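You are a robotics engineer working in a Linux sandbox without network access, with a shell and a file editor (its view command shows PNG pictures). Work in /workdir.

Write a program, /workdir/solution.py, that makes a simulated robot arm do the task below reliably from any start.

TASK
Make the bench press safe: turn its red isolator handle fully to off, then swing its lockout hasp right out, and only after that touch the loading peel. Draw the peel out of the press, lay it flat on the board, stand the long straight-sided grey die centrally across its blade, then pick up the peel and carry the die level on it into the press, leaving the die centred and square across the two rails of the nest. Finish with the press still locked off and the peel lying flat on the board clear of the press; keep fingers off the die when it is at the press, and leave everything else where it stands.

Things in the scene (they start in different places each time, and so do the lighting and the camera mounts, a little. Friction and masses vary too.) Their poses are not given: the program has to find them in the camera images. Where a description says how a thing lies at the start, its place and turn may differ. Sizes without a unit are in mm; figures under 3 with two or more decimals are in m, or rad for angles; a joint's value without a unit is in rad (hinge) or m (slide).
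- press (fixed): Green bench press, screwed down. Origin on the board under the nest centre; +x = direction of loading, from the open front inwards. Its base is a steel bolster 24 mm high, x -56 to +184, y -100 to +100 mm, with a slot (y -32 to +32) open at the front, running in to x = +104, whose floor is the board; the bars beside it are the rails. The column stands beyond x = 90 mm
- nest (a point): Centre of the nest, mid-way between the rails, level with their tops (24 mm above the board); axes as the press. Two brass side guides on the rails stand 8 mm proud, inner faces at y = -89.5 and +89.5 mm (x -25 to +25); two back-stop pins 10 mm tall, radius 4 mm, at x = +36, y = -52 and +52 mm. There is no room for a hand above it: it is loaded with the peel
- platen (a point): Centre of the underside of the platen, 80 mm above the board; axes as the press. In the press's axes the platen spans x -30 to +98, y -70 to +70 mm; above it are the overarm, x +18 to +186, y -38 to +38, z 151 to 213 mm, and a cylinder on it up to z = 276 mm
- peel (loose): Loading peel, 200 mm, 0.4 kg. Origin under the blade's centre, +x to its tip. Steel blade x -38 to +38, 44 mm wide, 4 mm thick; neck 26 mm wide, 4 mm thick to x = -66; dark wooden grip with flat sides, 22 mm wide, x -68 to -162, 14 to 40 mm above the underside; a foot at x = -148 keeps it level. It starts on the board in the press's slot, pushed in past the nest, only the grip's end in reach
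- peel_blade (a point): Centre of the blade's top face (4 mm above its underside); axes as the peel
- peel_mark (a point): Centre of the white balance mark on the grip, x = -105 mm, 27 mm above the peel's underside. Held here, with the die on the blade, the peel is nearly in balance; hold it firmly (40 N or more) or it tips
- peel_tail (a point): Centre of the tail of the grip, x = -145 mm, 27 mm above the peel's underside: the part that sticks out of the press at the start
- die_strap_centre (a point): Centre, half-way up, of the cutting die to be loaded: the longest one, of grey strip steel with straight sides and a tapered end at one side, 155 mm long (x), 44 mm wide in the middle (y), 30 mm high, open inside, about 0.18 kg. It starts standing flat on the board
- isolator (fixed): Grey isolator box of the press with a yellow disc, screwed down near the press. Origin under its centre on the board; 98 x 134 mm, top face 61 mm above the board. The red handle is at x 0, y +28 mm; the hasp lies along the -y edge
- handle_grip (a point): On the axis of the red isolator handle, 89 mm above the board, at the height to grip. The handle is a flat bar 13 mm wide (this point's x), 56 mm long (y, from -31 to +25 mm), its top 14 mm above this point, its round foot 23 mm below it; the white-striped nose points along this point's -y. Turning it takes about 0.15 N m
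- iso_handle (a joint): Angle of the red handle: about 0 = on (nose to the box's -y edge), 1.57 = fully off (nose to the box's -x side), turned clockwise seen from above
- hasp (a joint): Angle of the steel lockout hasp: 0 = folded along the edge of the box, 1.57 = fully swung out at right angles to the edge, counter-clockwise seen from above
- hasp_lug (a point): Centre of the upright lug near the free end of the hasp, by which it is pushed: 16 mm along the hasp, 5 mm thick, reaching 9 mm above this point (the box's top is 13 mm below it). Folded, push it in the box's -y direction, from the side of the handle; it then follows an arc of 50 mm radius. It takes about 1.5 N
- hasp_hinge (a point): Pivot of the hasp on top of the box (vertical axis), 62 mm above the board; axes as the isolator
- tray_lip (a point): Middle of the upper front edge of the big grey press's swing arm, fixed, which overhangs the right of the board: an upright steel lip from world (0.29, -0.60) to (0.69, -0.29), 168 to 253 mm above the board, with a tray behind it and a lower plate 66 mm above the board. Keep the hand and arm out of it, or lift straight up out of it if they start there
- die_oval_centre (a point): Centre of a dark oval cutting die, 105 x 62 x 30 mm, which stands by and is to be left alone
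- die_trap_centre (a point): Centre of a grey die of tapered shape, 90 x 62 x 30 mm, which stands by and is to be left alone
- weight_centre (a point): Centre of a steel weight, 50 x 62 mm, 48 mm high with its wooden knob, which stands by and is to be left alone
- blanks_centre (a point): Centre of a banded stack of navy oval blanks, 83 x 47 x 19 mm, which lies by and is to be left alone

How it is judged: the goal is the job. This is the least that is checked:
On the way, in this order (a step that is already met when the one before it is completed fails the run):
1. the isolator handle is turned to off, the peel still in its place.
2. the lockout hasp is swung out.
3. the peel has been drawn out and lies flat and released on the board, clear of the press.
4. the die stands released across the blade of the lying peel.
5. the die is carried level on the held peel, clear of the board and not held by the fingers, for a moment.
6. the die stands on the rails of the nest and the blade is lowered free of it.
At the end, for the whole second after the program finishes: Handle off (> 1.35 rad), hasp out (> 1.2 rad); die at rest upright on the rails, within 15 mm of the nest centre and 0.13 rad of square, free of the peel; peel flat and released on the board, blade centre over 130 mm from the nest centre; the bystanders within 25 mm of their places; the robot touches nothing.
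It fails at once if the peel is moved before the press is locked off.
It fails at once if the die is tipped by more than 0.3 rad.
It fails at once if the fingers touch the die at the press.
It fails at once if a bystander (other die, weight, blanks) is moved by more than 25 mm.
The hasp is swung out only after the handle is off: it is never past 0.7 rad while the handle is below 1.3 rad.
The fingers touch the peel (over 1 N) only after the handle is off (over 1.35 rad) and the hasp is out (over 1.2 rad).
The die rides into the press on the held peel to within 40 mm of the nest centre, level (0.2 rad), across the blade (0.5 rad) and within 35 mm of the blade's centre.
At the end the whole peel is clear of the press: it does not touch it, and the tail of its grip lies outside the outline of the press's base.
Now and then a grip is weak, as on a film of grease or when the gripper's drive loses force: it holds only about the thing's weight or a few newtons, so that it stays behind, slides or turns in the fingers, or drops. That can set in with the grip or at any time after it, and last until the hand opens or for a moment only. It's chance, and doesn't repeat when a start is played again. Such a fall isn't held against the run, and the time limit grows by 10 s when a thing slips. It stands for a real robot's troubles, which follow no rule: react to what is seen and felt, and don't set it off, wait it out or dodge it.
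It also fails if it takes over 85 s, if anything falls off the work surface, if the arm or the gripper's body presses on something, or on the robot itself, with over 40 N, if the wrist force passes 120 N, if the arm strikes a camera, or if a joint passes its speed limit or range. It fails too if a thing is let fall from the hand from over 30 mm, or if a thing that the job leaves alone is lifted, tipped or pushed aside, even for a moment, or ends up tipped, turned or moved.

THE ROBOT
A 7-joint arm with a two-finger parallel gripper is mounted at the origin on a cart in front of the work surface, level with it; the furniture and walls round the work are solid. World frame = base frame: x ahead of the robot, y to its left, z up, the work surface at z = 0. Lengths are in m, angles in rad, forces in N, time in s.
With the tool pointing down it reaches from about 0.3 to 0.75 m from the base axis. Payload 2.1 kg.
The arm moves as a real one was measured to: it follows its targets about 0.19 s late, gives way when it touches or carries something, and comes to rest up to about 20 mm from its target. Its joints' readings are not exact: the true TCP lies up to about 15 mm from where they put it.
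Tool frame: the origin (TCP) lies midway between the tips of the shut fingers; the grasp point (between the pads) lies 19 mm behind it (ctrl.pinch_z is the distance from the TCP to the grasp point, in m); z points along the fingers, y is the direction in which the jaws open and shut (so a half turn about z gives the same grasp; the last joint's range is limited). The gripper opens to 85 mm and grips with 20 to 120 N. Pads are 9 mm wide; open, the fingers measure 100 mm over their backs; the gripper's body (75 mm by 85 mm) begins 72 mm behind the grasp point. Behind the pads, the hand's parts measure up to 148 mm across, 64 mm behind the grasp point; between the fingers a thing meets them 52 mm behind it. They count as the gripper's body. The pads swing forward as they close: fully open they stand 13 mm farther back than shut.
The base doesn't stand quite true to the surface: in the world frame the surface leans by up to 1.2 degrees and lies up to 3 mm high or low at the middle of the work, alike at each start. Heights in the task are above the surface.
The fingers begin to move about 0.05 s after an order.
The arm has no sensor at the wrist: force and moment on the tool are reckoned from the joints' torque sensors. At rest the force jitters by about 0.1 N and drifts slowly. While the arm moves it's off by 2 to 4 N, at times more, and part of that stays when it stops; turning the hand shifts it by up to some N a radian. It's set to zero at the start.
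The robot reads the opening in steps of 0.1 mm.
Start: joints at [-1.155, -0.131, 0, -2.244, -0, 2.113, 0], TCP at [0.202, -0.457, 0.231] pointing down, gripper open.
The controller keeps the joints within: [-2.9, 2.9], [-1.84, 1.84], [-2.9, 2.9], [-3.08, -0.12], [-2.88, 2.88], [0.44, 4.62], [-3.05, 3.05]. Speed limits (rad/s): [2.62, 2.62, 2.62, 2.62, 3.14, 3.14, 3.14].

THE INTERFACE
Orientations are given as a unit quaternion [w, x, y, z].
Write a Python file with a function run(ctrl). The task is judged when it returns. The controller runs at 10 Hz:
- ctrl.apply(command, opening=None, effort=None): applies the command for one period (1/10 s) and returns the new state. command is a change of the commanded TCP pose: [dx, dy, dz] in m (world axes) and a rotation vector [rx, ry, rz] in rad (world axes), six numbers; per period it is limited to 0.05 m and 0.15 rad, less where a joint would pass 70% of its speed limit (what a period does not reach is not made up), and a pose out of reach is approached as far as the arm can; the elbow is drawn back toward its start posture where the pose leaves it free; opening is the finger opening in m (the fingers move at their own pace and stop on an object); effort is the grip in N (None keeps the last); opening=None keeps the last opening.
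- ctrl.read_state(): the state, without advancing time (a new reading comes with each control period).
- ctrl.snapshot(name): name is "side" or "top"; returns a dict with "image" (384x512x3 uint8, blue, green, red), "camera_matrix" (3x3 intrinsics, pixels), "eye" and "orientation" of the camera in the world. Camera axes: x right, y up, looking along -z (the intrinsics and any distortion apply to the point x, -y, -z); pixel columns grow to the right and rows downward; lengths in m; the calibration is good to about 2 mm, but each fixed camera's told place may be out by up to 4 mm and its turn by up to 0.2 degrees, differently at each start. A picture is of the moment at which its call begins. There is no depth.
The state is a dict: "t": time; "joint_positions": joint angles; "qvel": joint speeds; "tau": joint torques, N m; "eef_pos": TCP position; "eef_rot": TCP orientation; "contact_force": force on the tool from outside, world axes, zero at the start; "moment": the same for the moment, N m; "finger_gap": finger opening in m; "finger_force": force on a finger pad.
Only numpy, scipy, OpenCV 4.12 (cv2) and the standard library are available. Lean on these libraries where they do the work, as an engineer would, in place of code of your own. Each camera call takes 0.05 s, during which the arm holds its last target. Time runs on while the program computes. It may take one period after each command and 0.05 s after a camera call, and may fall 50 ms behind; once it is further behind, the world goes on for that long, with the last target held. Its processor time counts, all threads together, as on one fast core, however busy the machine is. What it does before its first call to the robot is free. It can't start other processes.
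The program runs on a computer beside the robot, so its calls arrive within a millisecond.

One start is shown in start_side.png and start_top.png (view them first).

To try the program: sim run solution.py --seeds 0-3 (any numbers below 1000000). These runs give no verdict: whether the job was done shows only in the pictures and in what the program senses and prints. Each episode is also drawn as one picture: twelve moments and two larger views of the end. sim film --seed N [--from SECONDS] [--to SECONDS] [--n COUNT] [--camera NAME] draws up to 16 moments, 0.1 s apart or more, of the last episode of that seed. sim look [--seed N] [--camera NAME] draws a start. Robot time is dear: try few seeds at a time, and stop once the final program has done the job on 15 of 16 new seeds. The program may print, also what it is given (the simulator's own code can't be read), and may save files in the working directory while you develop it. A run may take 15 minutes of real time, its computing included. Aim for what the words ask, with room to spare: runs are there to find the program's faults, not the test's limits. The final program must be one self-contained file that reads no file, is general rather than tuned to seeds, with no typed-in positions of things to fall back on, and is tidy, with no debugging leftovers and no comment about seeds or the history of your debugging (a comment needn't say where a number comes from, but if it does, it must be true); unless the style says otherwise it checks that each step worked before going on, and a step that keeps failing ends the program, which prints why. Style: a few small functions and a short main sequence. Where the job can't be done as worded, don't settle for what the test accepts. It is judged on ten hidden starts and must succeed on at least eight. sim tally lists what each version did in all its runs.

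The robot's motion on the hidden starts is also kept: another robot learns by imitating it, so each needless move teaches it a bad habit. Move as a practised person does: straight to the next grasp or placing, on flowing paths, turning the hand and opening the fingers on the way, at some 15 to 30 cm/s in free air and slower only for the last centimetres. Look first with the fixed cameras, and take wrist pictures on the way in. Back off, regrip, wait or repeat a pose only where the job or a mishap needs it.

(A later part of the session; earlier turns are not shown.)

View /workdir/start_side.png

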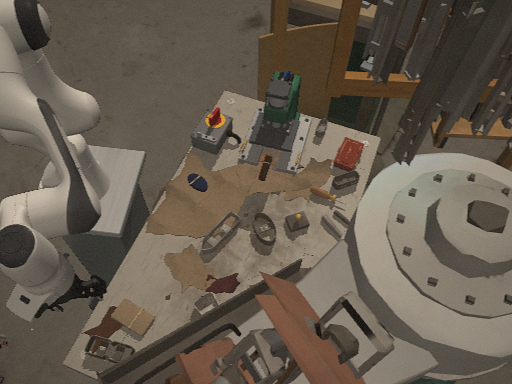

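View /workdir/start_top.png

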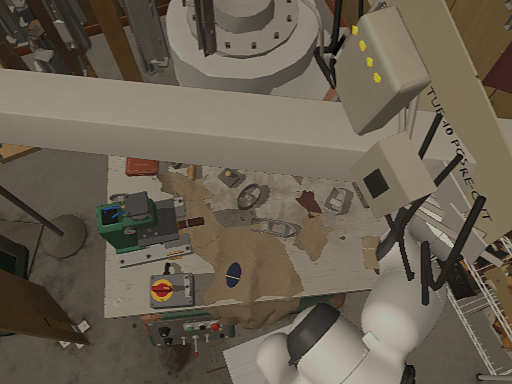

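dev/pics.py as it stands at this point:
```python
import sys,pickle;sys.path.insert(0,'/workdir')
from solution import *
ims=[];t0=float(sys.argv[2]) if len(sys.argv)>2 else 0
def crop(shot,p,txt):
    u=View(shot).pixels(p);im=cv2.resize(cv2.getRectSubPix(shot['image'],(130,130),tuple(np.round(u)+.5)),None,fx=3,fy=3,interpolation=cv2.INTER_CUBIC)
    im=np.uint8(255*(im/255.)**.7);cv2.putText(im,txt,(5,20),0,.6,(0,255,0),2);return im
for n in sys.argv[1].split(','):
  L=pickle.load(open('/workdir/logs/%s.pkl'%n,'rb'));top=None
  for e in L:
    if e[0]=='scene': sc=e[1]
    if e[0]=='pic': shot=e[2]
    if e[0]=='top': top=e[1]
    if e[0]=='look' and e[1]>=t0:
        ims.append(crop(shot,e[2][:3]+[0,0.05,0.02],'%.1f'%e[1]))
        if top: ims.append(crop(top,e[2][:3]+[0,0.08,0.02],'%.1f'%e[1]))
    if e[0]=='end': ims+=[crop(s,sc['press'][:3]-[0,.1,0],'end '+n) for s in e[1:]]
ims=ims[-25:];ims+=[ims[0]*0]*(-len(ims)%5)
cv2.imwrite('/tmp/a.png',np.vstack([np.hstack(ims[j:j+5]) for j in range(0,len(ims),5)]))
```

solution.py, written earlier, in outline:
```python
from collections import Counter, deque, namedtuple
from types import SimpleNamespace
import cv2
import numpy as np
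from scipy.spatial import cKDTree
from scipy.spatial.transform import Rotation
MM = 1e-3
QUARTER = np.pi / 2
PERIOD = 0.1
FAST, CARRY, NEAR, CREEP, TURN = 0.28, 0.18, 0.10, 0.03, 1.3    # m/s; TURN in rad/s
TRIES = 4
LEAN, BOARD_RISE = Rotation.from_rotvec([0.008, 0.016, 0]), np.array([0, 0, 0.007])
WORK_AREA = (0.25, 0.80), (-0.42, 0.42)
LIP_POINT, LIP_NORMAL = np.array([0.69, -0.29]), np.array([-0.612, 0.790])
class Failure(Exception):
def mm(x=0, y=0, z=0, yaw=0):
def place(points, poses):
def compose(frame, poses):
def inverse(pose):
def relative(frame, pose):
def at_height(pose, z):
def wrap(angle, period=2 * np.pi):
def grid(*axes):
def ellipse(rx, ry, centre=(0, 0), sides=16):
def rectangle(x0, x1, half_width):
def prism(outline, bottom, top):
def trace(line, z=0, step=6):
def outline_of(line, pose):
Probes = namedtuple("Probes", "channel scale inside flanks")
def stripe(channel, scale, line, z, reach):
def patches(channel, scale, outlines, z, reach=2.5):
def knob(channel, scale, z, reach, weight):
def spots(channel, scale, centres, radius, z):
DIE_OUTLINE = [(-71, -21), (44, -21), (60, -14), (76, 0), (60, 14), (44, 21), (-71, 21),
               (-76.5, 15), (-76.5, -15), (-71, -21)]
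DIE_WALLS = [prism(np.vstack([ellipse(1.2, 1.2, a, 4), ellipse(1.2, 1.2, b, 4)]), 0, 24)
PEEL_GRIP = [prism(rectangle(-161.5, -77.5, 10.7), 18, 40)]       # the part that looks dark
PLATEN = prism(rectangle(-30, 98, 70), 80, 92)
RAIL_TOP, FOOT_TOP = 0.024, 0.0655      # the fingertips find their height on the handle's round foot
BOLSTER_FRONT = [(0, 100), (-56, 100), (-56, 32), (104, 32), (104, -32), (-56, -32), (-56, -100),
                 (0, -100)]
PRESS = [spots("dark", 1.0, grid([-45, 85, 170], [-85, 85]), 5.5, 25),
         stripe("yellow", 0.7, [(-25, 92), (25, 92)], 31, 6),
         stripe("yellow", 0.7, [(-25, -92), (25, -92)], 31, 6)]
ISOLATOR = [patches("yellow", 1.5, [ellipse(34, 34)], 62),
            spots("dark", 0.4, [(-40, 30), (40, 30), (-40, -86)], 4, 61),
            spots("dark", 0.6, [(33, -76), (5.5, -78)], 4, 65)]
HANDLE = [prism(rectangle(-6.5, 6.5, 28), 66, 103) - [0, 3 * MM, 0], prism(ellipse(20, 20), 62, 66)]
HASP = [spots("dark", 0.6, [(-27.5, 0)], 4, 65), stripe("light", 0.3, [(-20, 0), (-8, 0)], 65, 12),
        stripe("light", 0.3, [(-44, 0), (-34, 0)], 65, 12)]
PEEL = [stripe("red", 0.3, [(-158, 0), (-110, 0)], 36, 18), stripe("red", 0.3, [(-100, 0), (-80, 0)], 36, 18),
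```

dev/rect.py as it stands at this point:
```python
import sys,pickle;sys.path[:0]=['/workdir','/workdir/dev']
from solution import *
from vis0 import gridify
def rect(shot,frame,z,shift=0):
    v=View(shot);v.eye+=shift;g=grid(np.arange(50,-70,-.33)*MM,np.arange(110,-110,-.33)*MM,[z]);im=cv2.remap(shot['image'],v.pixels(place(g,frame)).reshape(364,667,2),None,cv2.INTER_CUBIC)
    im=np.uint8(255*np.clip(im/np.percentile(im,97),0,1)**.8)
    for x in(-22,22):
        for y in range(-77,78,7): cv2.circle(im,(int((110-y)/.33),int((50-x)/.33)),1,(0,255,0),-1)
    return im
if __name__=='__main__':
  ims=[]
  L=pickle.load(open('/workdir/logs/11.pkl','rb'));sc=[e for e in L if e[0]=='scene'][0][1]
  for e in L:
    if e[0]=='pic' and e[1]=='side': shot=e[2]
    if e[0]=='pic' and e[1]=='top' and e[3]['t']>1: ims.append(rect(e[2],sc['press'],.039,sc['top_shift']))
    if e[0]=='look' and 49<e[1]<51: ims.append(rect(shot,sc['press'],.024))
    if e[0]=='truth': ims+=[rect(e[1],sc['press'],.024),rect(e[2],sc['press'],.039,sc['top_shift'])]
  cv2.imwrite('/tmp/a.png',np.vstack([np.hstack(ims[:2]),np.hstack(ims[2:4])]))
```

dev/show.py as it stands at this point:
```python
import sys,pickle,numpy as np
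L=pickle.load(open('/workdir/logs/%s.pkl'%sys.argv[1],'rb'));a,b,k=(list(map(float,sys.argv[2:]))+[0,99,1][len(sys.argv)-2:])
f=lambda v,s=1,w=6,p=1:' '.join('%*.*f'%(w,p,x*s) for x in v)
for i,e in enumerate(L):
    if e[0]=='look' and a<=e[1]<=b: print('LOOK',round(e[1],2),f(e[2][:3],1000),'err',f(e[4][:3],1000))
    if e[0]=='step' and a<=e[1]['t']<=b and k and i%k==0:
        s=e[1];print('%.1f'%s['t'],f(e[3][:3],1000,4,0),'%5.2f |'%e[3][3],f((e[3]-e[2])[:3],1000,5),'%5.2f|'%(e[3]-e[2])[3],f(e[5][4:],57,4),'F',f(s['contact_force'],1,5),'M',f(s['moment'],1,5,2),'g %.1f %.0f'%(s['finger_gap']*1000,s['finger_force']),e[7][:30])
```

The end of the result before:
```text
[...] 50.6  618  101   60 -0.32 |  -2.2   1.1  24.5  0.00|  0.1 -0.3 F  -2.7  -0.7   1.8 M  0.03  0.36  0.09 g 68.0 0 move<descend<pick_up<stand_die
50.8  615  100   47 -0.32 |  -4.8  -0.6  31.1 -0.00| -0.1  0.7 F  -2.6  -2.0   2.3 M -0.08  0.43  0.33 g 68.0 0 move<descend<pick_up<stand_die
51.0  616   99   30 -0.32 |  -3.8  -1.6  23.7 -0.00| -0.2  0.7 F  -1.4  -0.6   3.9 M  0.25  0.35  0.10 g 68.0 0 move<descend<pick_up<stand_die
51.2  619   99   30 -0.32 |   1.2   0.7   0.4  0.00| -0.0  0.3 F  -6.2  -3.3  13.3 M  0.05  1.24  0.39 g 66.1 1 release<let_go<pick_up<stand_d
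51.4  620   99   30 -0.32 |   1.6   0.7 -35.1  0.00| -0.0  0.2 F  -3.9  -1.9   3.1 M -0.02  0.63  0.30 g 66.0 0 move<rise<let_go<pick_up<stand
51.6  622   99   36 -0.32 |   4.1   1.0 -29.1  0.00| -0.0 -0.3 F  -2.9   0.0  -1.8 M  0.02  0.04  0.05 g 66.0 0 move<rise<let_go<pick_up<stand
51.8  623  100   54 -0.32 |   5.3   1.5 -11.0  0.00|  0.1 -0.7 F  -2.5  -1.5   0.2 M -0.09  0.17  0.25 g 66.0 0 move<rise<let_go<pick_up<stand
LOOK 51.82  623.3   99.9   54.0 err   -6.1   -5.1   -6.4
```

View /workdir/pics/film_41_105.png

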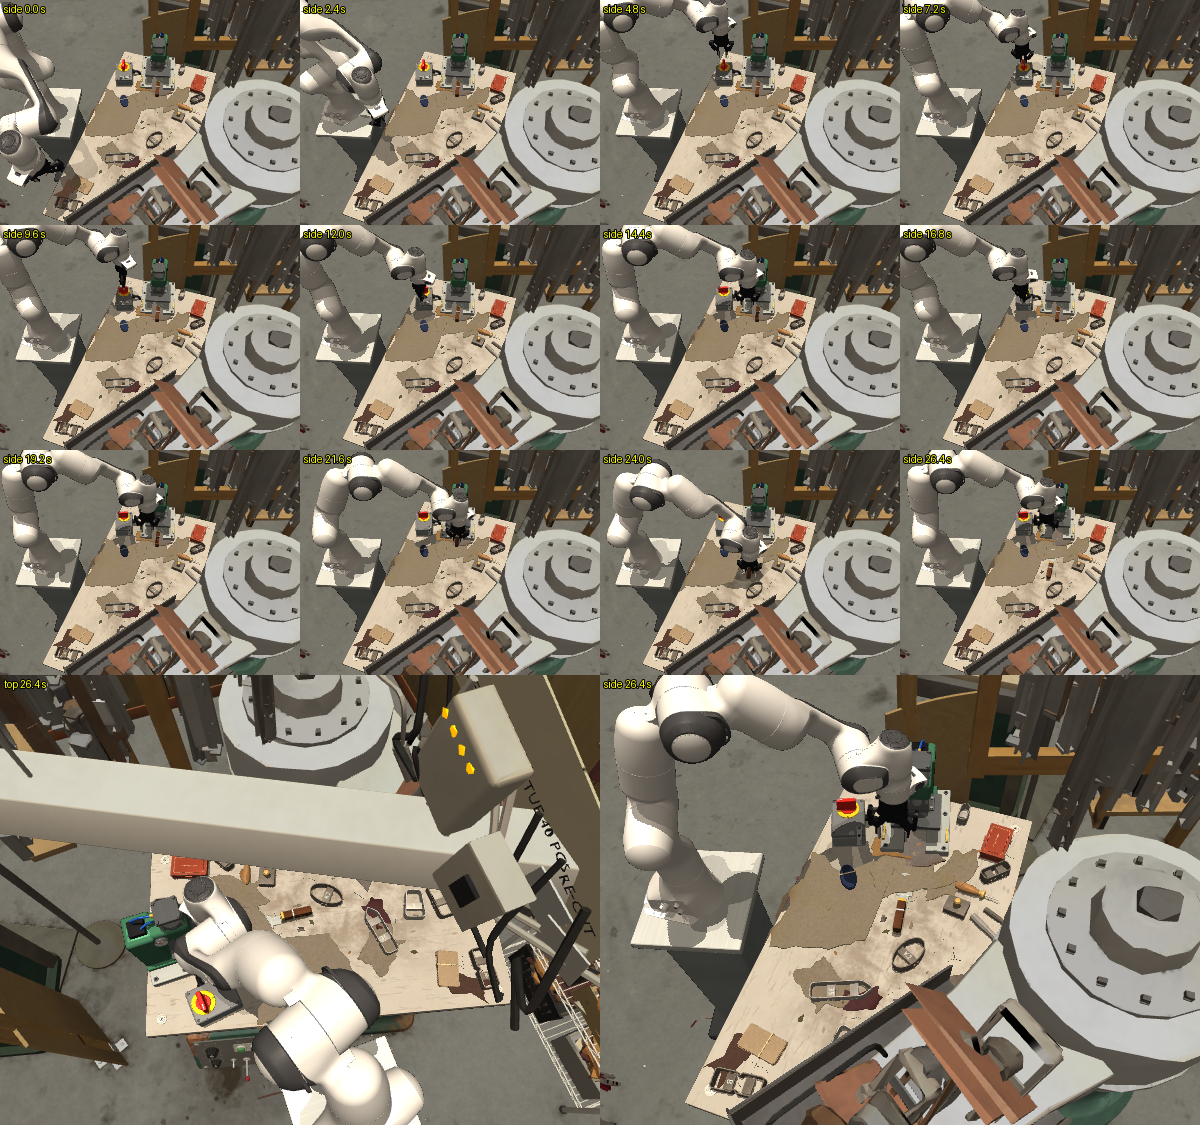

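```bash
cd /workdir && cat dev/grab.py dev/util.py; ls data | head -30; python3 dev/pics.py 17 27
```

View /workdir/pics/part_2_105.png

View /tmp/a.png

```text
import pickle, time, os, numpy as np
def run(ctrl):
    s=ctrl.read_state()
    d={'state':s,'side':[ctrl.snapshot('side') for _ in range(2)],'top':[ctrl.snapshot('top') for _ in range(2)]}
    n=len(os.listdir('/workdir/data'))
    pickle.dump(d,open('/workdir/data/s%d.pkl'%n,'wb'))
    if n==0:
        print(s)
        for k in('side','top'): print({a:b for a,b in d[k][0].items() if a!='image'})
import pickle, numpy as np, cv2
from scipy.spatial.transform import Rotation as R
def load(i): return pickle.load(open('/workdir/data/s%d.pkl'%i,'rb'))
def rot(q): return R.from_quat(np.roll(q,-1)).as_matrix()
def proj(s,P):
    P=np.asarray(P,float)
    c=(P-s['eye'])@rot(s['orientation'])*[1,-1,-1]
    u=c@s['camera_matrix'].T
    return u[...,:2]/u[...,2:]
def back(s,uv,z):
    d=rot(s['orientation'])@(np.linalg.solve(s['camera_matrix'],[uv[0],uv[1],1])*[1,-1,-1])
    return s['eye']+d*(z-s['eye'][2])/d[2]
def ortho(s,z,x0,x1,y0,y1,res,img=None):
    # image: columns = -y, rows = -x
    X,Y=np.meshgrid(np.arange(x1,x0,-res),np.arange(y1,y0,-res),indexing='ij')
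    uv=proj(s,np.stack([X,Y,X*0+z],-1)).astype(np.float32)
    return cv2.remap(s['image'] if img is None else img,uv[...,0],uv[...,1],cv2.INTER_CUBIC)
ex1.pkl
s0.pkl
s1.pkl
s10.pkl
s11.pkl
s12.pkl
s13.pkl
s14.pkl
s15.pkl
s16.pkl
s17.pkl
s18.pkl
s19.pkl
s2.pkl
s3.pkl
s4.pkl
s5.pkl
s6.pkl
s7.pkl
s8.pkl
s9.pkl
```

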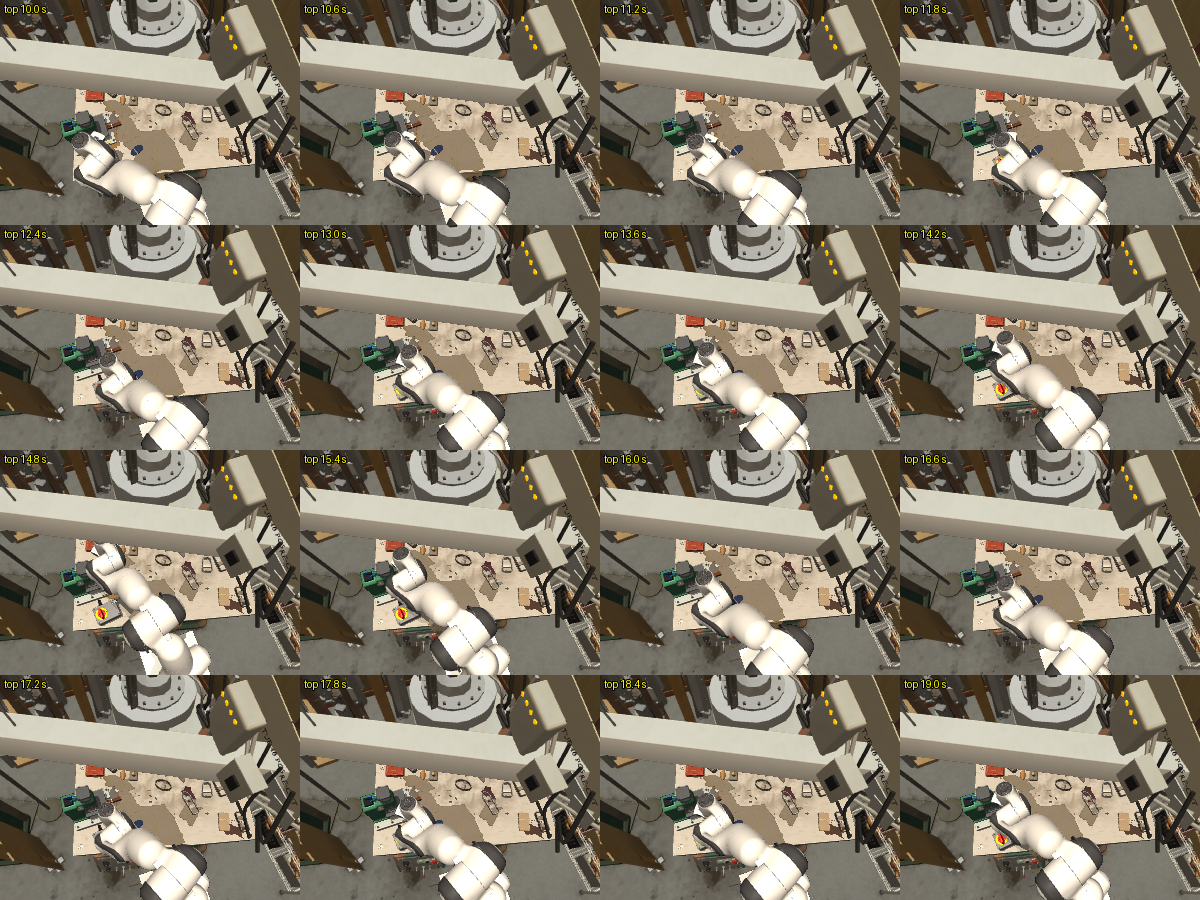

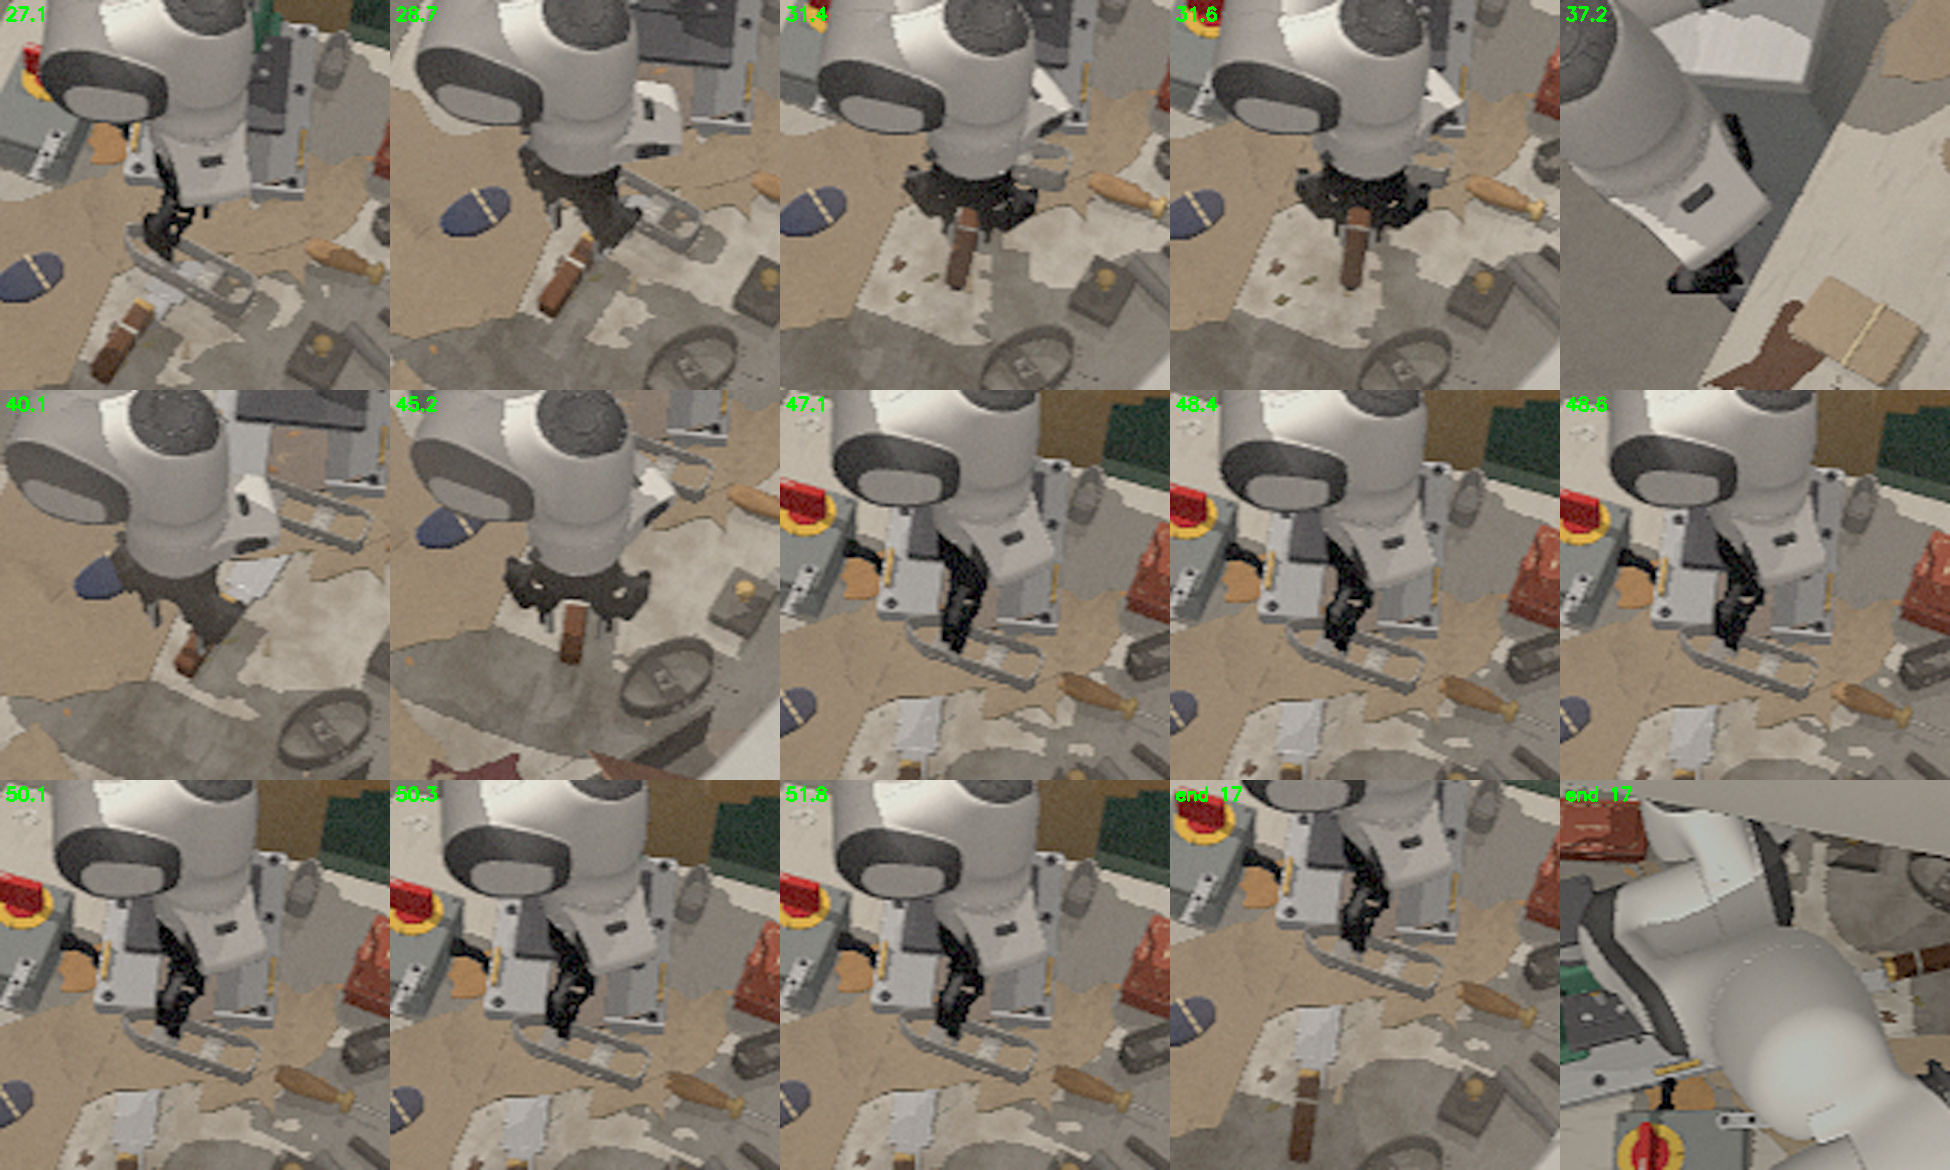

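```bash
cd /workdir && python3 dev/show.py 18 29 32 1; python3 dev/show.py 18 22 24.5 1 | cut -c1-20,95-; python3 dev/show.py 16 16 19.4 1
mkdir -p data2; cat > dev/grab2.py <<'EOF'
import pickle, os
def run(ctrl):
    d={'side':[ctrl.snapshot('side')],'top':[ctrl.snapshot('top')]}
    n=20
    while True:
        try: f=open('/workdir/data/s%d.pkl'%n,'xb'); break
        except FileExistsError: n+=1
    pickle.dump(d,f); f.close(); print('data',n)
EOF
rmdir data2; sim run dev/grab2.py --seeds 105 | grep -E "seed|data"; sim run dev/grab2.py --seeds 200-219 | grep -E "data"|tr -d '\n'
```

```text
29.1  567  -29   65  1.32 |   1.6   6.3   0.1 -0.10|  0.5  0.6 F  -1.1   2.7   0.3 M -0.06  0.05  0.08 g 46.0 0 move<pick_up<load_die
LOOK 29.08  567.0  -28.9   65.1 err   -9.6    0.0   -6.4
29.2  566  -35   65  1.40 |   0.8  -0.1   9.5 -0.03|  0.4  0.5 F  -3.3   2.8   1.0 M -0.12  0.04 -0.08 g 46.0 0 move<descend<pick_up<load_die
29.3  566  -35   64  1.42 |   0.7  -0.3  18.5 -0.01|  0.3  0.3 F  -1.1   3.2  -0.3 M  0.01  0.05  0.08 g 46.0 0 move<descend<pick_up<load_die
29.4  566  -35   63  1.43 |   0.6   0.2  26.8  0.00|  0.2  0.1 F  -1.6   3.1   1.8 M -0.11 -0.03  0.05 g 46.0 0 move<descend<pick_up<load_die
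29.5  566  -34   59  1.43 |   0.4   0.7  33.0  0.00|  0.2 -0.1 F  -2.2   1.4   1.4 M -0.11  0.05 -0.09 g 46.0 0 move<descend<pick_up<load_die
29.6  565  -33   52  1.43 |  -0.1   1.9  35.5  0.01|  0.2 -0.2 F  -2.8   1.0   2.2 M -0.17 -0.01 -0.15 g 46.0 0 move<descend<pick_up<load_die
29.7  565  -32   42  1.44 |  -0.8   3.2  34.6  0.01|  0.3 -0.2 F  -3.6   0.8   1.6 M -0.13  0.02 -0.26 g 46.0 0 move<descend<pick_up<load_die
29.8  564  -32   30  1.44 |  -1.3   3.6  22.8  0.01|  0.3 -0.1 F  -3.3   0.8   1.4 M -0.15  0.01 -0.20 g 46.0 0 move<descend<pick_up<load_die
29.9  563  -32   19  1.44 |  -1.9   3.1  11.8  0.01|  0.4  0.0 F  -2.1   0.8   2.2 M -0.25 -0.10 -0.10 g 46.0 0 move<descend<pick_up<load_die
30.0  563  -33   11  1.44 |  -2.6   2.3   3.7  0.01|  0.3  0.1 F  -1.8   2.7  -0.3 M -0.04  0.03 -0.02 g 46.0 0 move<descend<pick_up<load_die
30.1  562  -34    7  1.43 |  -3.0   1.4  -0.4  0.01|  0.3  0.2 F  -3.0   1.8   0.7 M -0.14  0.01 -0.14 g 46.0 0 move<descend<pick_up<load_die
30.2  563  -35    6  1.43 |  -2.7   0.7  -0.7  0.01|  0.2  0.1 F  -2.8   1.6   0.9 M -0.12 -0.00 -0.12 g 40.0 0 grip<pick_up<load_die
30.3  565  -35    7  1.43 |  -0.8   0.1   0.3  0.01|  0.1 -0.1 F  -2.1   2.5   0.4 M -0.16 -0.24 -0.13 g 25.1 0 grip<pick_up<load_die
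30.4  566  -35    8  1.43 |   0.2  -0.3   1.1  0.01| -0.0 -0.2 F  -3.2   2.2  -0.8 M -0.02  0.08 -0.11 g 19.4 84 grip<pick_up<load_die
30.5  566  -36    8  1.43 |   0.2  -0.3   1.0  0.01| -0.1 -0.2 F  -2.2   1.5   3.8 M -0.28 -0.15 -0.18 g 19.4 85 grip<pick_up<load_die
30.6  566  -36    8  1.44 |   0.6  -0.5 -16.8  0.01| -0.2 -0.2 F  -1.7   1.9  -1.0 M -0.02 -0.03 -0.05 g 21.2 25 move<<genexpr><carry<load_die
30.7  566  -36    8  1.44 |   0.7  -0.5 -34.5  0.01| -0.2 -0.3 F  -2.0   1.5  -1.2 M -0.08  0.01 -0.09 g 21.4 16 move<<genexpr><carry<load_die
30.8  567  -36   11  1.44 |   1.9  -0.7 -31.6  0.01| -0.3 -0.5 F  -3.6   1.6  -2.4 M  0.04  0.19 -0.18 g 21.4 15 move<<genexpr><carry<load_die
30.9  568  -37   18  1.44 |   2.3  -1.2 -24.6  0.01| -0.4 -0.6 F  -4.0   2.4  -4.0 M  0.21  0.40 -0.11 g 21.4 13 move<<genexpr><carry<load_die
31.0  567  -37   29  1.44 |   2.1  -1.8 -14.5  0.01| -0.6 -0.6 F  -3.1   1.2  -2.5 M  0.17  0.37 -0.09 g 21.3 12 move<<genexpr><carry<load_die
31.1  567  -38   39  1.44 |   0.1 -19.7  -4.2  0.01| -0.7 -0.6 F  -3.7   1.4  -4.1 M  0.31  0.46 -0.15 g 20.4 16 move<<genexpr><carry<load_die
31.2  569  -37   46  1.44 |  -0.5 -35.9   2.5  0.02| -0.7 -0.9 F  -3.1  -0.3  -1.1 M  0.09  0.18 -0.23 g 2.0 0 move<<genexpr><carry<load_die
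31.3  569  -32   47  1.44 |   3.4   3.3   4.1  0.01| -0.6 -0.9 F  -2.2  -0.8   0.0 M  0.01  0.06 -0.25 g 0.0 0 move<<genexpr><carry<load_die
31.4  568  -29   47  1.44 |  -0.9   3.1  -0.4  0.00| -0.5 -0.7 F  -2.7  -0.2  -1.2 M  0.13  0.12 -0.26 g 5.9 0 release<let_go<put_down<g<load
31.5  567  -30   46  1.44 |  -2.1   1.8  -0.7 -0.00| -0.5 -0.5 F  -1.3   0.3  -0.6 M  0.02  0.11 -0.09 g 20.9 0 release<let_go<put_down<g<load
31.6  566  -32   46  1.43 |  -2.9   0.4  -1.0 -0.01| -0.5 -0.3 F  -1.5   0.2  -0.1 M  0.00  0.08 -0.11 g 35.9 0 release<let_go<put_down<g<load
31.7  565  -33   46  1.43 |  -3.5  -0.4  -1.1 -0.01| -0.4 -0.2 F  -1.0   1.2  -0.5 M  0.02  0.10 -0.00 g 44.0 0 release<let_go<put_down<g<load
31.8  565  -33   46  1.43 |  -3.7  -0.7 -18.9 -0.01| -0.4 -0.2 F  -0.5   1.0  -0.7 M  0.03  0.11  0.01 g 44.0 0 move<rise<let_go<put_down<g<lo
31.9  565  -33   47  1.42 |  -3.6  -0.6 -36.1 -0.01| -0.3 -0.0 F  -1.9   1.6  -0.9 M -0.00  0.09 -0.06 g 44.0 0 move<rise<look_again
22.1  483 -243    5 09 -0.21 g 68.0 0 move<descend<pick_up<stand_die
22.2  485 -243    6 08 -0.24 g 68.0 0 move<descend<pick_up<stand_die
22.3  487 -244    8 07 -0.23 g 62.1 0 grip<pick_up<stand_die
22.4  489 -244    8 14 -0.33 g 47.1 0 grip<pick_up<stand_die
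22.5  490 -245   10 01 -0.30 g 41.4 64 grip<pick_up<stand_die
22.6  490 -244    9 27 -0.25 g 41.4 65 grip<pick_up<stand_die
22.7  490 -244    9 24 -0.20 g 41.4 64 move<<genexpr><carry<stand_die
22.8  491 -244   10 13 -0.25 g 41.4 64 move<<genexpr><carry<stand_die
22.9  491 -244   15 09 -0.24 g 41.4 64 move<<genexpr><carry<stand_die
23.0  491 -243   26 07 -0.16 g 41.4 64 move<<genexpr><carry<stand_die
23.1  491 -242   42 09 -0.20 g 41.4 64 move<<genexpr><carry<stand_die
23.2  491 -242   59 10 -0.23 g 41.4 64 move<<genexpr><carry<stand_die
23.3  491 -242   69 08 -0.13 g 41.4 64 move<<genexpr><carry<stand_die
23.4  491 -240   71 05 -0.16 g 41.4 64 move<<genexpr><carry<stand_die
23.5  492 -234   69 14 -0.15 g 41.4 64 move<<genexpr><carry<stand_die
23.6  494 -222   67 13 -0.22 g 41.4 64 move<<genexpr><carry<stand_die
23.7  501 -202   65 13 -0.29 g 44.0 4 move<<genexpr><carry<stand_die
23.8  510 -175   64 05 -0.22 g 44.1 2 move<<genexpr><carry<stand_die
23.9  519 -145   64 01 -0.31 g 44.1 2 move<<genexpr><carry<stand_die
24.0  526 -115   63 02 -0.16 g 44.1 2 move<<genexpr><carry<stand_die
24.1  532  -88   63 04 -0.22 g 44.1 2 move<<genexpr><carry<stand_die
24.2  539  -64   63 03 -0.19 g 44.1 2 move<<genexpr><carry<stand_die
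24.3  547  -42   63 09 -0.11 g 44.1 2 move<<genexpr><carry<stand_die
24.4  555  -20   64 09 -0.00 g 41.4 64 move<<genexpr><carry<stand_die
24.5  564    3   64 04 -0.03 g 41.4 64 move<<genexpr><carry<stand_die
16.1  559   99   10  1.45 |  -0.8   0.4   3.0  0.00|  0.1  0.2 F  -0.2   5.2   2.2 M -0.92 -0.28  0.76 g 40.0 0 grip<pick_up<draw_peel
16.2  560   99   10  1.45 |   0.2   0.5   3.2 -0.00|  0.2  0.1 F   0.8   5.0   1.8 M -0.73 -0.30  0.71 g 25.1 0 grip<pick_up<draw_peel
16.3  561   99   11  1.44 |   0.9   0.3   3.9 -0.00|  0.3 -0.0 F  -0.0   3.9   0.1 M -0.58 -0.12  0.68 g 19.0 89 grip<pick_up<draw_peel
16.4  561   99   11  1.44 |   0.9   0.4   3.8 -0.00|  0.4 -0.0 F  -0.8   4.0   4.0 M -0.81  0.01  0.65 g 19.0 89 grip<pick_up<draw_peel
16.5  561   99   11  1.44 |   0.9   0.3 -10.0 -0.00|  0.4 -0.0 F  -0.6   4.3   2.7 M -0.74 -0.01  0.66 g 19.0 89 move<<genexpr><carry<lay_peel_
16.6  561   99   11  1.44 |   2.6  18.8  -9.9 -0.01|  0.5 -0.0 F  -0.1   5.0  -0.1 M -0.71 -0.16  0.72 g 19.0 89 move<<genexpr><carry<lay_peel_
16.7  560   99   11  1.44 |   3.7  36.5  -9.8 -0.01|  0.5  0.0 F   0.4   5.8  -1.4 M -0.54 -0.18  0.70 g 19.0 88 move<<genexpr><carry<lay_peel_
16.8  558   95   11  1.44 |   3.2  50.9  -9.7 -0.01|  0.6  0.2 F   1.0   8.1  -4.0 M -0.40  0.21  1.30 g 19.0 88 move<<genexpr><carry<lay_peel_
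16.9  556   86   12  1.44 |   3.0  60.6  -8.8 -0.01|  0.6  0.3 F   1.5   8.4  -3.3 M -0.66  0.13  1.44 g 19.0 88 move<<genexpr><carry<lay_peel_
17.0  555   72   14  1.44 |   3.5  64.8  -7.2 -0.01|  0.6  0.3 F  -0.5   7.7  -3.3 M -0.60  0.01  0.97 g 19.0 88 move<<genexpr><carry<lay_peel_
17.1  554   53   15  1.45 |   4.5  64.3  -5.8 -0.01|  0.7  0.4 F   2.0   7.5  -2.1 M -0.60 -0.04  1.39 g 21.9 8 move<<genexpr><carry<lay_peel_
17.2  554   32   17  1.45 |   5.8  61.7  -3.9 -0.02|  0.7  0.3 F  -1.2   7.7  -3.0 M -0.45  0.01  0.88 g 22.0 2 move<<genexpr><carry<lay_peel_
17.3  553   11   19  1.45 |   6.7  58.2  -2.2 -0.01|  0.7  0.3 F   0.8   6.6  -3.4 M -0.30  0.20  1.22 g 22.0 2 move<<genexpr><carry<lay_peel_
17.4  551   -8   20  1.45 |   6.9  56.3  -1.1 -0.01|  0.6  0.3 F   1.4   6.4  -1.3 M -0.80 -0.06  1.27 g 22.0 1 move<<genexpr><carry<lay_peel_
17.5  549  -26   20  1.46 |  20.2  46.5  -0.6  0.04|  0.5  0.3 F   1.6   7.0  -3.0 M -0.49  0.12  1.48 g 22.0 1 move<<genexpr><carry<lay_peel_
17.6  546  -42   20  1.45 |  32.3  38.3  -0.4  0.09|  0.5  0.2 F   1.4   6.3  -1.5 M -0.82 -0.18  1.20 g 22.0 1 move<<genexpr><carry<lay_peel_
17.7  539  -56   21  1.44 |  41.4  32.1  -0.1  0.13|  0.4  0.2 F  -0.1   7.1  -1.7 M -0.76 -0.18  0.95 g 22.0 1 move<<genexpr><carry<lay_peel_
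17.8  530  -67   22  1.42 |  47.2  28.4   0.9  0.15|  0.3  0.2 F   1.5   5.0  -2.6 M -0.54 -0.11  0.87 g 22.0 2 move<<genexpr><carry<lay_peel_
17.9  516  -76   23  1.39 |  33.6  19.1   1.9  0.13|  0.3  0.2 F   2.4   5.7  -2.9 M -0.50  0.15  1.40 g 22.0 2 move<<genexpr><carry<lay_peel_
18.0  502  -83   24  1.36 |  19.0  12.2   3.0  0.09|  0.3  0.2 F   1.0   5.7  -2.7 M -0.44  0.14  1.02 g 22.0 3 move<<genexpr><carry<lay_peel_
18.1  489  -88   24  1.32 |   6.8   7.7   3.2  0.06|  0.3  0.1 F   2.3   5.8  -3.2 M -0.33  0.39  1.46 g 22.0 3 move<<genexpr><carry<lay_peel_
18.2  481  -90   23  1.30 |  -1.2   5.4   4.5  0.04|  0.3  0.1 F   1.6   4.9  -2.0 M -0.54  0.23  1.19 g 22.0 3 move<descend<touch_down<put_do
18.3  480  -91   23  1.29 |  -3.1   4.4   6.9  0.02|  0.3 -0.2 F   1.5   5.9  -0.4 M -0.51  0.21  1.18 g 22.0 3 move<touch_down<put_down<g<lay
18.4  480  -91   23  1.28 |  -2.7   4.3   9.6  0.02|  0.2 -0.3 F   1.6   5.9  -2.4 M -0.32  0.22  1.09 g 22.0 3 move<touch_down<put_down<g<lay
18.5  480  -92   23  1.27 |  -2.3   3.9  12.2  0.01|  0.2 -0.4 F   0.8   6.6   0.4 M -0.19  0.50  1.08 g 22.0 3 move<touch_down<put_down<g<lay
18.6  481  -92   23  1.27 |  -1.7   3.7  14.8  0.01|  0.2 -0.5 F  -0.3   6.9   1.1 M -0.01  0.58  0.84 g 22.0 3 move<touch_down<put_down<g<lay
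18.7  482  -92   23  1.27 |  -1.0   3.4  17.2  0.01|  0.2 -0.6 F  -2.0   6.8   4.2 M -0.24  0.48  0.53 g 22.0 2 move<touch_down<put_down<g<lay
18.8  483  -93   22  1.27 |   1.0  -0.7  -1.2 -0.00|  0.1 -0.7 F  -0.1   4.2   1.9 M -0.80 -0.15  0.38 g 28.0 0 release<let_go<put_down<g<lay_
18.9  484  -94   21  1.27 |   1.9  -1.6  -1.9 -0.00| -0.1 -0.7 F   0.4   4.7  -0.1 M -0.42  0.21  0.78 g 42.7 0 release<let_go<put_down<g<lay_
19.0  487  -94   23  1.27 |   5.1  -1.6 -14.0 -0.00| -0.3 -0.9 F   0.3   4.3   0.6 M -0.46  0.02  0.48 g 44.0 0 move<rise<let_go<put_down<g<la
19.1  489  -93   25  1.27 |   7.0  -1.4 -26.2  0.00| -0.4 -1.1 F   0.6   4.6  -0.1 M -0.43  0.08  0.61 g 44.0 0 move<rise<let_go<put_down<g<la
19.2  488  -93   28  1.27 |   6.3  -1.0 -36.7  0.00| -0.4 -1.0 F   1.1   3.9  -2.1 M  0.05  0.32  0.71 g 44.0 0 move<rise<let_go<put_down<g<la
19.3  486  -93   36  1.27 |   4.6  -0.5 -29.2  0.00| -0.3 -0.7 F   1.3   4.7  -0.8 M -0.29  0.23  0.82 g 44.0 0 move<rise<let_go<put_down<g<la
19.4  485  -92   47  1.27 |   3.1  -0.1 -18.3  0.00| -0.2 -0.5 F   1.2   5.2  -1.1 M -0.13  0.25  0.79 g 44.0 0 move<rise<let_go<put_down<g<la
LOOK 19.38  484.7  -92.2   46.7 err   -6.4   -0.9   -6.0
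seed 105: ran (1.4 s)
    data 20
    data 23    data 24    data 22    data 21    data 25    data 26    data 27    data 28    data 30    data 29    data 31    data 32    data 33    data 34    data 35    data 36    data 37    data 38    data 39    data 40
```

```bash
cd /workdir && cat > dev/t11.py <<'EOF'
import sys,pickle,time;sys.path[:0]=['/workdir','/workdir/dev']
from solution import *
import solution as S
from util import load
np.set_printoptions(suppress=True,linewidth=200,precision=2)
u=lambda p: None if p is None else (p*[1000,1000,0,100])[[0,1,3]].round()
def sets():
    for i in range(41):
        d=load(i); yield 'd%d'%i,d['side'][0],d['top'][0]
    for n in range(12,len(__import__('os').listdir('/workdir/logs'))):
        P=[e for e in pickle.load(open('/workdir/logs/%s.pkl'%n,'rb')) if e[0]=='pic']; yield 'l%d'%n,P[0][2],P[1][2]
class C:
    def __init__(s,a,b): s.d={'side':a,'top':b}
    def snapshot(s,n): return s.d[n]
if __name__=='__main__':
  _scan=S.scan;sc=[]
  def scan2(*a,**k):
    r=_scan(*a,**k);sc.append(r[0]);return r
  S.scan=scan2;ims=[]
  for name,a,b in sets():
    sc.clear();t=time.process_time()
    try: s=survey(C(a,b))
    except Failure as e: print(name,e,np.array(sc));continue
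    t=time.process_time()-t
    side,top=View(a),View(b);top.eye+=s.top_shift
    f=lambda v:match(pairs([v],[v.silhouette('dark',.4,[place(w,s.die) for w in DIE_WALLS],s.die,.012),*DIE[1:]]),[s.die])[0]
    print(name,np.array(sc),'die',u(s.die),'sil %.2f %.2f'%(f(side),f(top)),'h %.2f %.2f'%(s.handle,s.hasp),'peel',u(relative(s.press,s.peel)),'press',u(s.press),'t %.2f'%t)
    im=cv2.resize(a['image'],None,fx=2,fy=2,interpolation=cv2.INTER_CUBIC)
    for P,c in (s.clutter,(255,0,255)),(outline_of(DIE_OUTLINE,s.die),(0,255,0)),(outline_of(BOLSTER_FRONT,s.press)+[0,0,.024],(255,255,0)),(outline_of(rectangle(-162,-68,11),s.peel)+[0,0,.04],(0,255,255)):
        for p in side.pixels(P): cv2.circle(im,tuple((p*2+.5).round().astype(int)),1,c,-1)
    im=im[140:640,270:750];cv2.putText(im,name,(5,20),0,.7,(0,255,0),2);ims.append(im)
  for k in range(0,len(ims),12):
    g=ims[k:k+12];g+=[g[0]*0]*(12-len(g));cv2.imwrite('/tmp/s%d.png'%(k//12),np.vstack([np.hstack(g[j:j+4]) for j in range(0,12,4)]))
EOF
OMP_NUM_THREADS=1 python3 dev/t11.py
```

```text
d0 [0.35 0.59 0.67 0.44 0.65 0.6  0.68] die [ 555. -239.  -19.] sil 0.53 0.51 h 0.08 0.10 peel [52.  3.  1.] press [594. 205. 141.] t 0.94
d1 [0.33 0.57 0.71 0.43 0.69 0.74 0.72] die [681. -97. 303.] sil 0.73 0.28 h 0.00 0.08 peel [48. -1.  0.] press [590. 190. 167.] t 0.96
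d2 [0.46 0.55 0.72 0.46 0.66 0.77 0.63] die [623. -99. -69.] sil 0.61 0.52 h 0.08 0.10 peel [51.  1. -4.] press [581. 208. 143.] t 0.94
d3 [0.53 0.66 0.65 0.63 0.87 0.8  0.71] die [ 521. -214.  192.] sil 0.56 0.67 h 0.08 0.02 peel [42. -0. -3.] press [572. 195. 158.] t 0.99
d4 [0.49 0.56 0.57 0.42 0.8  0.47 0.7 ] die [ 652. -170.  -11.] sil 0.75 0.30 h 0.08 0.08 peel [50. -1. -3.] press [610. 212. 143.] t 1.02
d5 [0.53 0.6  0.7  0.44 0.72 0.65 0.72] die [501. -88. 288.] sil 0.68 0.32 h 0.04 0.14 peel [43. -0. -0.] press [571. 225. 166.] t 1.01
d6 [0.44 0.64 0.58 0.59 0.88 0.75 0.7 ] die [ 389. -278.  273.] sil 0.62 0.48 h 0.08 0.08 peel [54.  0. -2.] press [597. 209. 152.] t 0.96
d7 [0.44 0.63 0.57 0.47 0.73 0.55 0.62] die [ 522. -254.  243.] sil 0.55 0.39 h 0.00 0.12 peel [45.  4.  3.] press [594. 231. 148.] t 0.95
d8 [0.48 0.61 0.59 0.7  0.67 0.46 0.63] die [ 592. -156.    0.] sil 0.77 0.79 h 0.00 0.02 peel [53.  0. -0.] press [582. 227. 165.] t 0.94
d9 [0.33 0.61 0.62 0.7  0.54 0.5  0.63] die [ 637. -155.   68.] sil 0.70 0.71 h 0.00 0.16 peel [52. -2.  3.] press [567. 204. 160.] t 0.93
d10 [0.36 0.52 0.6  0.42 0.58 0.41 0.67] die [ 477. -156.  253.] sil 0.43 0.33 h 0.04 0.06 peel [47. -2.  3.] press [611. 207. 145.] t 0.98
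d11 [0.31 0.51 0.56 0.39 0.46 0.49 0.62] die [ 442. -187. -170.] sil 0.22 0.60 h 0.08 0.08 peel [43.  2. -4.] press [572. 216. 141.] t 0.97
d12 [0.47 0.59 0.66 0.78 0.82 0.75 0.57] die [ 513. -170. -272.] sil 0.82 0.87 h 0.00 0.04 peel [46. -2. -3.] press [573. 233. 146.] t 0.95
d13 [0.39 0.57 0.6  0.51 0.77 0.57 0.69] die [ 425. -267.  279.] sil 0.53 0.39 h 0.04 0.08 peel [41. -1. -3.] press [564. 208. 167.] t 0.95
d14 [0.42 0.65 0.68 0.58 0.83 0.68 0.74] die [ 399. -285.  216.] sil 0.49 0.60 h 0.08 0.06 peel [43. -0. -2.] press [594. 227. 153.] t 0.95
d15 [0.53 0.61 0.58 0.69 0.54 0.62 0.67] die [ 416. -241.   -0.] sil 0.60 0.64 h 0.00 0.06 peel [49. -5. -3.] press [598. 227. 142.] t 0.97
d16 [0.5  0.65 0.64 0.48 0.57 0.73 0.72] die [ 633. -210. -213.] sil 0.58 0.45 h 0.04 0.02 peel [49. -4.  2.] press [595. 205. 152.] t 0.99
d17 [0.36 0.62 0.67 0.78 0.81 0.73 0.7 ] die [ 455. -221. -278.] sil 0.72 0.75 h 0.00 0.12 peel [44. -1.  1.] press [604. 191. 152.] t 1.01
d18 [0.53 0.61 0.65 0.54 0.74 0.76 0.68] die [ 573. -193. -244.] sil 0.68 0.69 h 0.04 0.04 peel [54. -0. -1.] press [583. 228. 143.] t 0.99
d19 [0.47 0.54 0.65 0.72 0.76 0.6  0.67] die [ 411. -250.  162.] sil 0.67 0.68 h 0.04 0.12 peel [45.  2. -0.] press [587. 232. 143.] t 1.00
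d20 [0.38 0.34 0.58 0.27 0.89 0.74 0.67] die [523. 337. 159.] sil 0.10 0.47 h 0.08 0.18 peel [55. -5. -2.] press [598. 229. 156.] t 1.01
d21 [0.39 0.55 0.66 0.52 0.5  0.63 0.64] die [ 404. -209. -226.] sil 0.29 0.60 h 0.04 0.06 peel [51.  1.  3.] press [582. 235. 142.] t 1.01
d22 [0.33 0.55 0.69 0.44 0.73 0.64 0.68] die [536. -67.   5.] sil 0.56 0.57 h 0.00 0.16 peel [44. -0.  3.] press [583. 220. 161.] t 0.96
d23 [0.34 0.59 0.65 0.76 0.86 0.67 0.73] die [ 447. -195. -191.] sil 0.71 0.74 h 0.04 0.14 peel [48. -0. -1.] press [598. 226. 145.] t 0.95
d24 [0.4  0.56 0.57 0.77 0.79 0.47 0.64] die [ 361. -276.  115.] sil 0.61 0.77 h 0.04 0.12 peel [50.  1.  0.] press [619. 221. 159.] t 0.99
d25 [0.32 0.61 0.68 0.3  0.61 0.71 0.56] die [ 491. -228. -129.] sil 0.33 0.31 h 0.04 0.16 peel [40. -3. -2.] press [589. 230. 147.] t 0.96
d26 [0.52 0.59 0.7  0.43 0.45 0.81 0.66] die [ 439. -131. -188.] sil 0.47 0.28 h 0.08 0.14 peel [46. -3. -4.] press [609. 204. 147.] t 0.96
d27 [0.37 0.46 0.59 0.39 0.5  0.56 0.64] die [ 376. -258.  -49.] sil 0.17 0.45 h 0.00 0.10 peel [53. -4.  2.] press [609. 211. 150.] t 0.96
d28 [0.54 0.56 0.66 0.46 0.5  0.63 0.64] die [ 390. -199.  -10.] sil 0.36 0.66 h 0.04 0.14 peel [51. -1. -2.] press [575. 213. 159.] t 0.97
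d29 [0.31 0.54 0.59 0.5  0.69 0.5  0.65] die [ 499. -108.   -1.] sil 0.60 0.62 h 0.04 0.06 peel [42.  2.  2.] press [582. 221. 140.] t 0.99
d30 [0.37 0.54 0.67 0.66 0.78 0.75 0.58] die [ 378. -322. -155.] sil 0.61 0.73 h 0.08 0.12 peel [52.  3. -4.] press [581. 214. 155.] t 0.97
d31 [0.34 0.53 0.6  0.57 0.41 0.52 0.57] die [ 645. -183. -276.] sil 0.67 0.54 h 0.04 0.16 peel [53.  1. -5.] press [570. 237. 143.] t 0.95
d32 [0.44 0.51 0.68 0.24 0.27 0.54 0.63] die [ 501.  305. -154.] sil 0.20 0.29 h 0.12 0.14 peel [44.  4.  0.] press [586. 211. 161.] t 0.98
d33 [0.43 0.54 0.56 0.61 0.37 0.49 0.6 ] die [ 528. -143.   98.] sil 0.64 0.69 h 0.00 0.10 peel [51.  1. -2.] press [565. 201. 152.] t 0.99
d34 [0.37 0.52 0.64 0.62 0.68 0.54 0.69] die [ 500. -212. -211.] sil 0.60 0.73 h 0.04 0.10 peel [45.  2. -4.] press [591. 220. 153.] t 0.97
d35 [0.29 0.55 0.57 0.5  0.73 0.51 0.63] die [ 657. -132. -296.] sil 0.76 0.51 h 0.00 0.08 peel [48. -1. -1.] press [607. 219. 155.] t 0.96
d36 [0.33 0.51 0.54 0.43 0.43 0.55 0.61] die [ 496. -182.  282.] sil 0.66 0.25 h 0.04 0.10 peel [41. -3. -1.] press [604. 239. 145.] t 0.95
d37 [0.3  0.59 0.68 0.67 0.7  0.55 0.71] die [ 523. -197.  197.] sil 0.63 0.60 h 0.08 0.10 peel [56. -3.  0.] press [578. 187. 141.] t 1.00
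d38 [0.34 0.58 0.7  0.7  0.84 0.74 0.75] die [ 508. -188. -173.] sil 0.73 0.78 h 0.04 0.04 peel [52.  2. -3.] press [575. 188. 157.] t 1.00
d39 [0.46 0.61 0.74 0.49 0.54 0.77 0.59] die [ 366. -232.  310.] sil 0.57 0.35 h 0.04 0.02 peel [51.  0.  2.] press [576. 211. 153.] t 1.00
d40 [0.38 0.56 0.6  0.55 0.74 0.45 0.65] die [655. -73. 229.] sil 0.75 0.39 h 0.04 0.10 peel [50. -1.  1.] press [584. 211. 165.] t 1.01
l12 [0.31 0.4  0.5  0.31 0.54 0.46 0.56] die [ 637. -135. -128.] sil 0.46 0.21 h 0.04 0.02 peel [58. -3. -1.] press [572. 206. 150.] t 1.01
l13 [0.33 0.58 0.72 0.48 0.86 0.73 0.7 ] die [ 552. -206. -137.] sil 0.39 0.67 h 0.00 0.08 peel [52.  2. -0.] press [571. 206. 141.] t 1.04
l14 [0.49 0.61 0.69 0.34 0.63 0.76 0.77] die [ 585. -251.  271.] sil 0.43 0.32 h 0.04 0.18 peel [47. -3. -4.] press [602. 205. 143.] t 0.96
l15 [0.47 0.52 0.66 0.72 0.83 0.71 0.66] die [554. -48. -70.] sil 0.76 0.62 h 0.04 0.00 peel [56.  0.  2.] press [604. 213. 142.] t 0.92
l16 [0.55 0.65 0.7  0.61 0.83 0.74 0.71] die [ 436. -208.  -35.] sil 0.75 0.46 h 0.00 0.04 peel [45. -1. -2.] press [572. 194. 146.] t 0.96
l17 [0.54 0.6  0.66 0.51 0.56 0.49 0.7 ] die [ 511. -205. -247.] sil 0.43 0.63 h 0.00 0.16 peel [55. -4. -3.] press [614. 188. 155.] t 0.92
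l18 [0.5  0.57 0.67 0.55 0.8  0.7  0.72] die [ 487. -245. -227.] sil 0.53 0.68 h 0.00 0.10 peel [46.  1. -2.] press [603. 222. 144.] t 0.93
```

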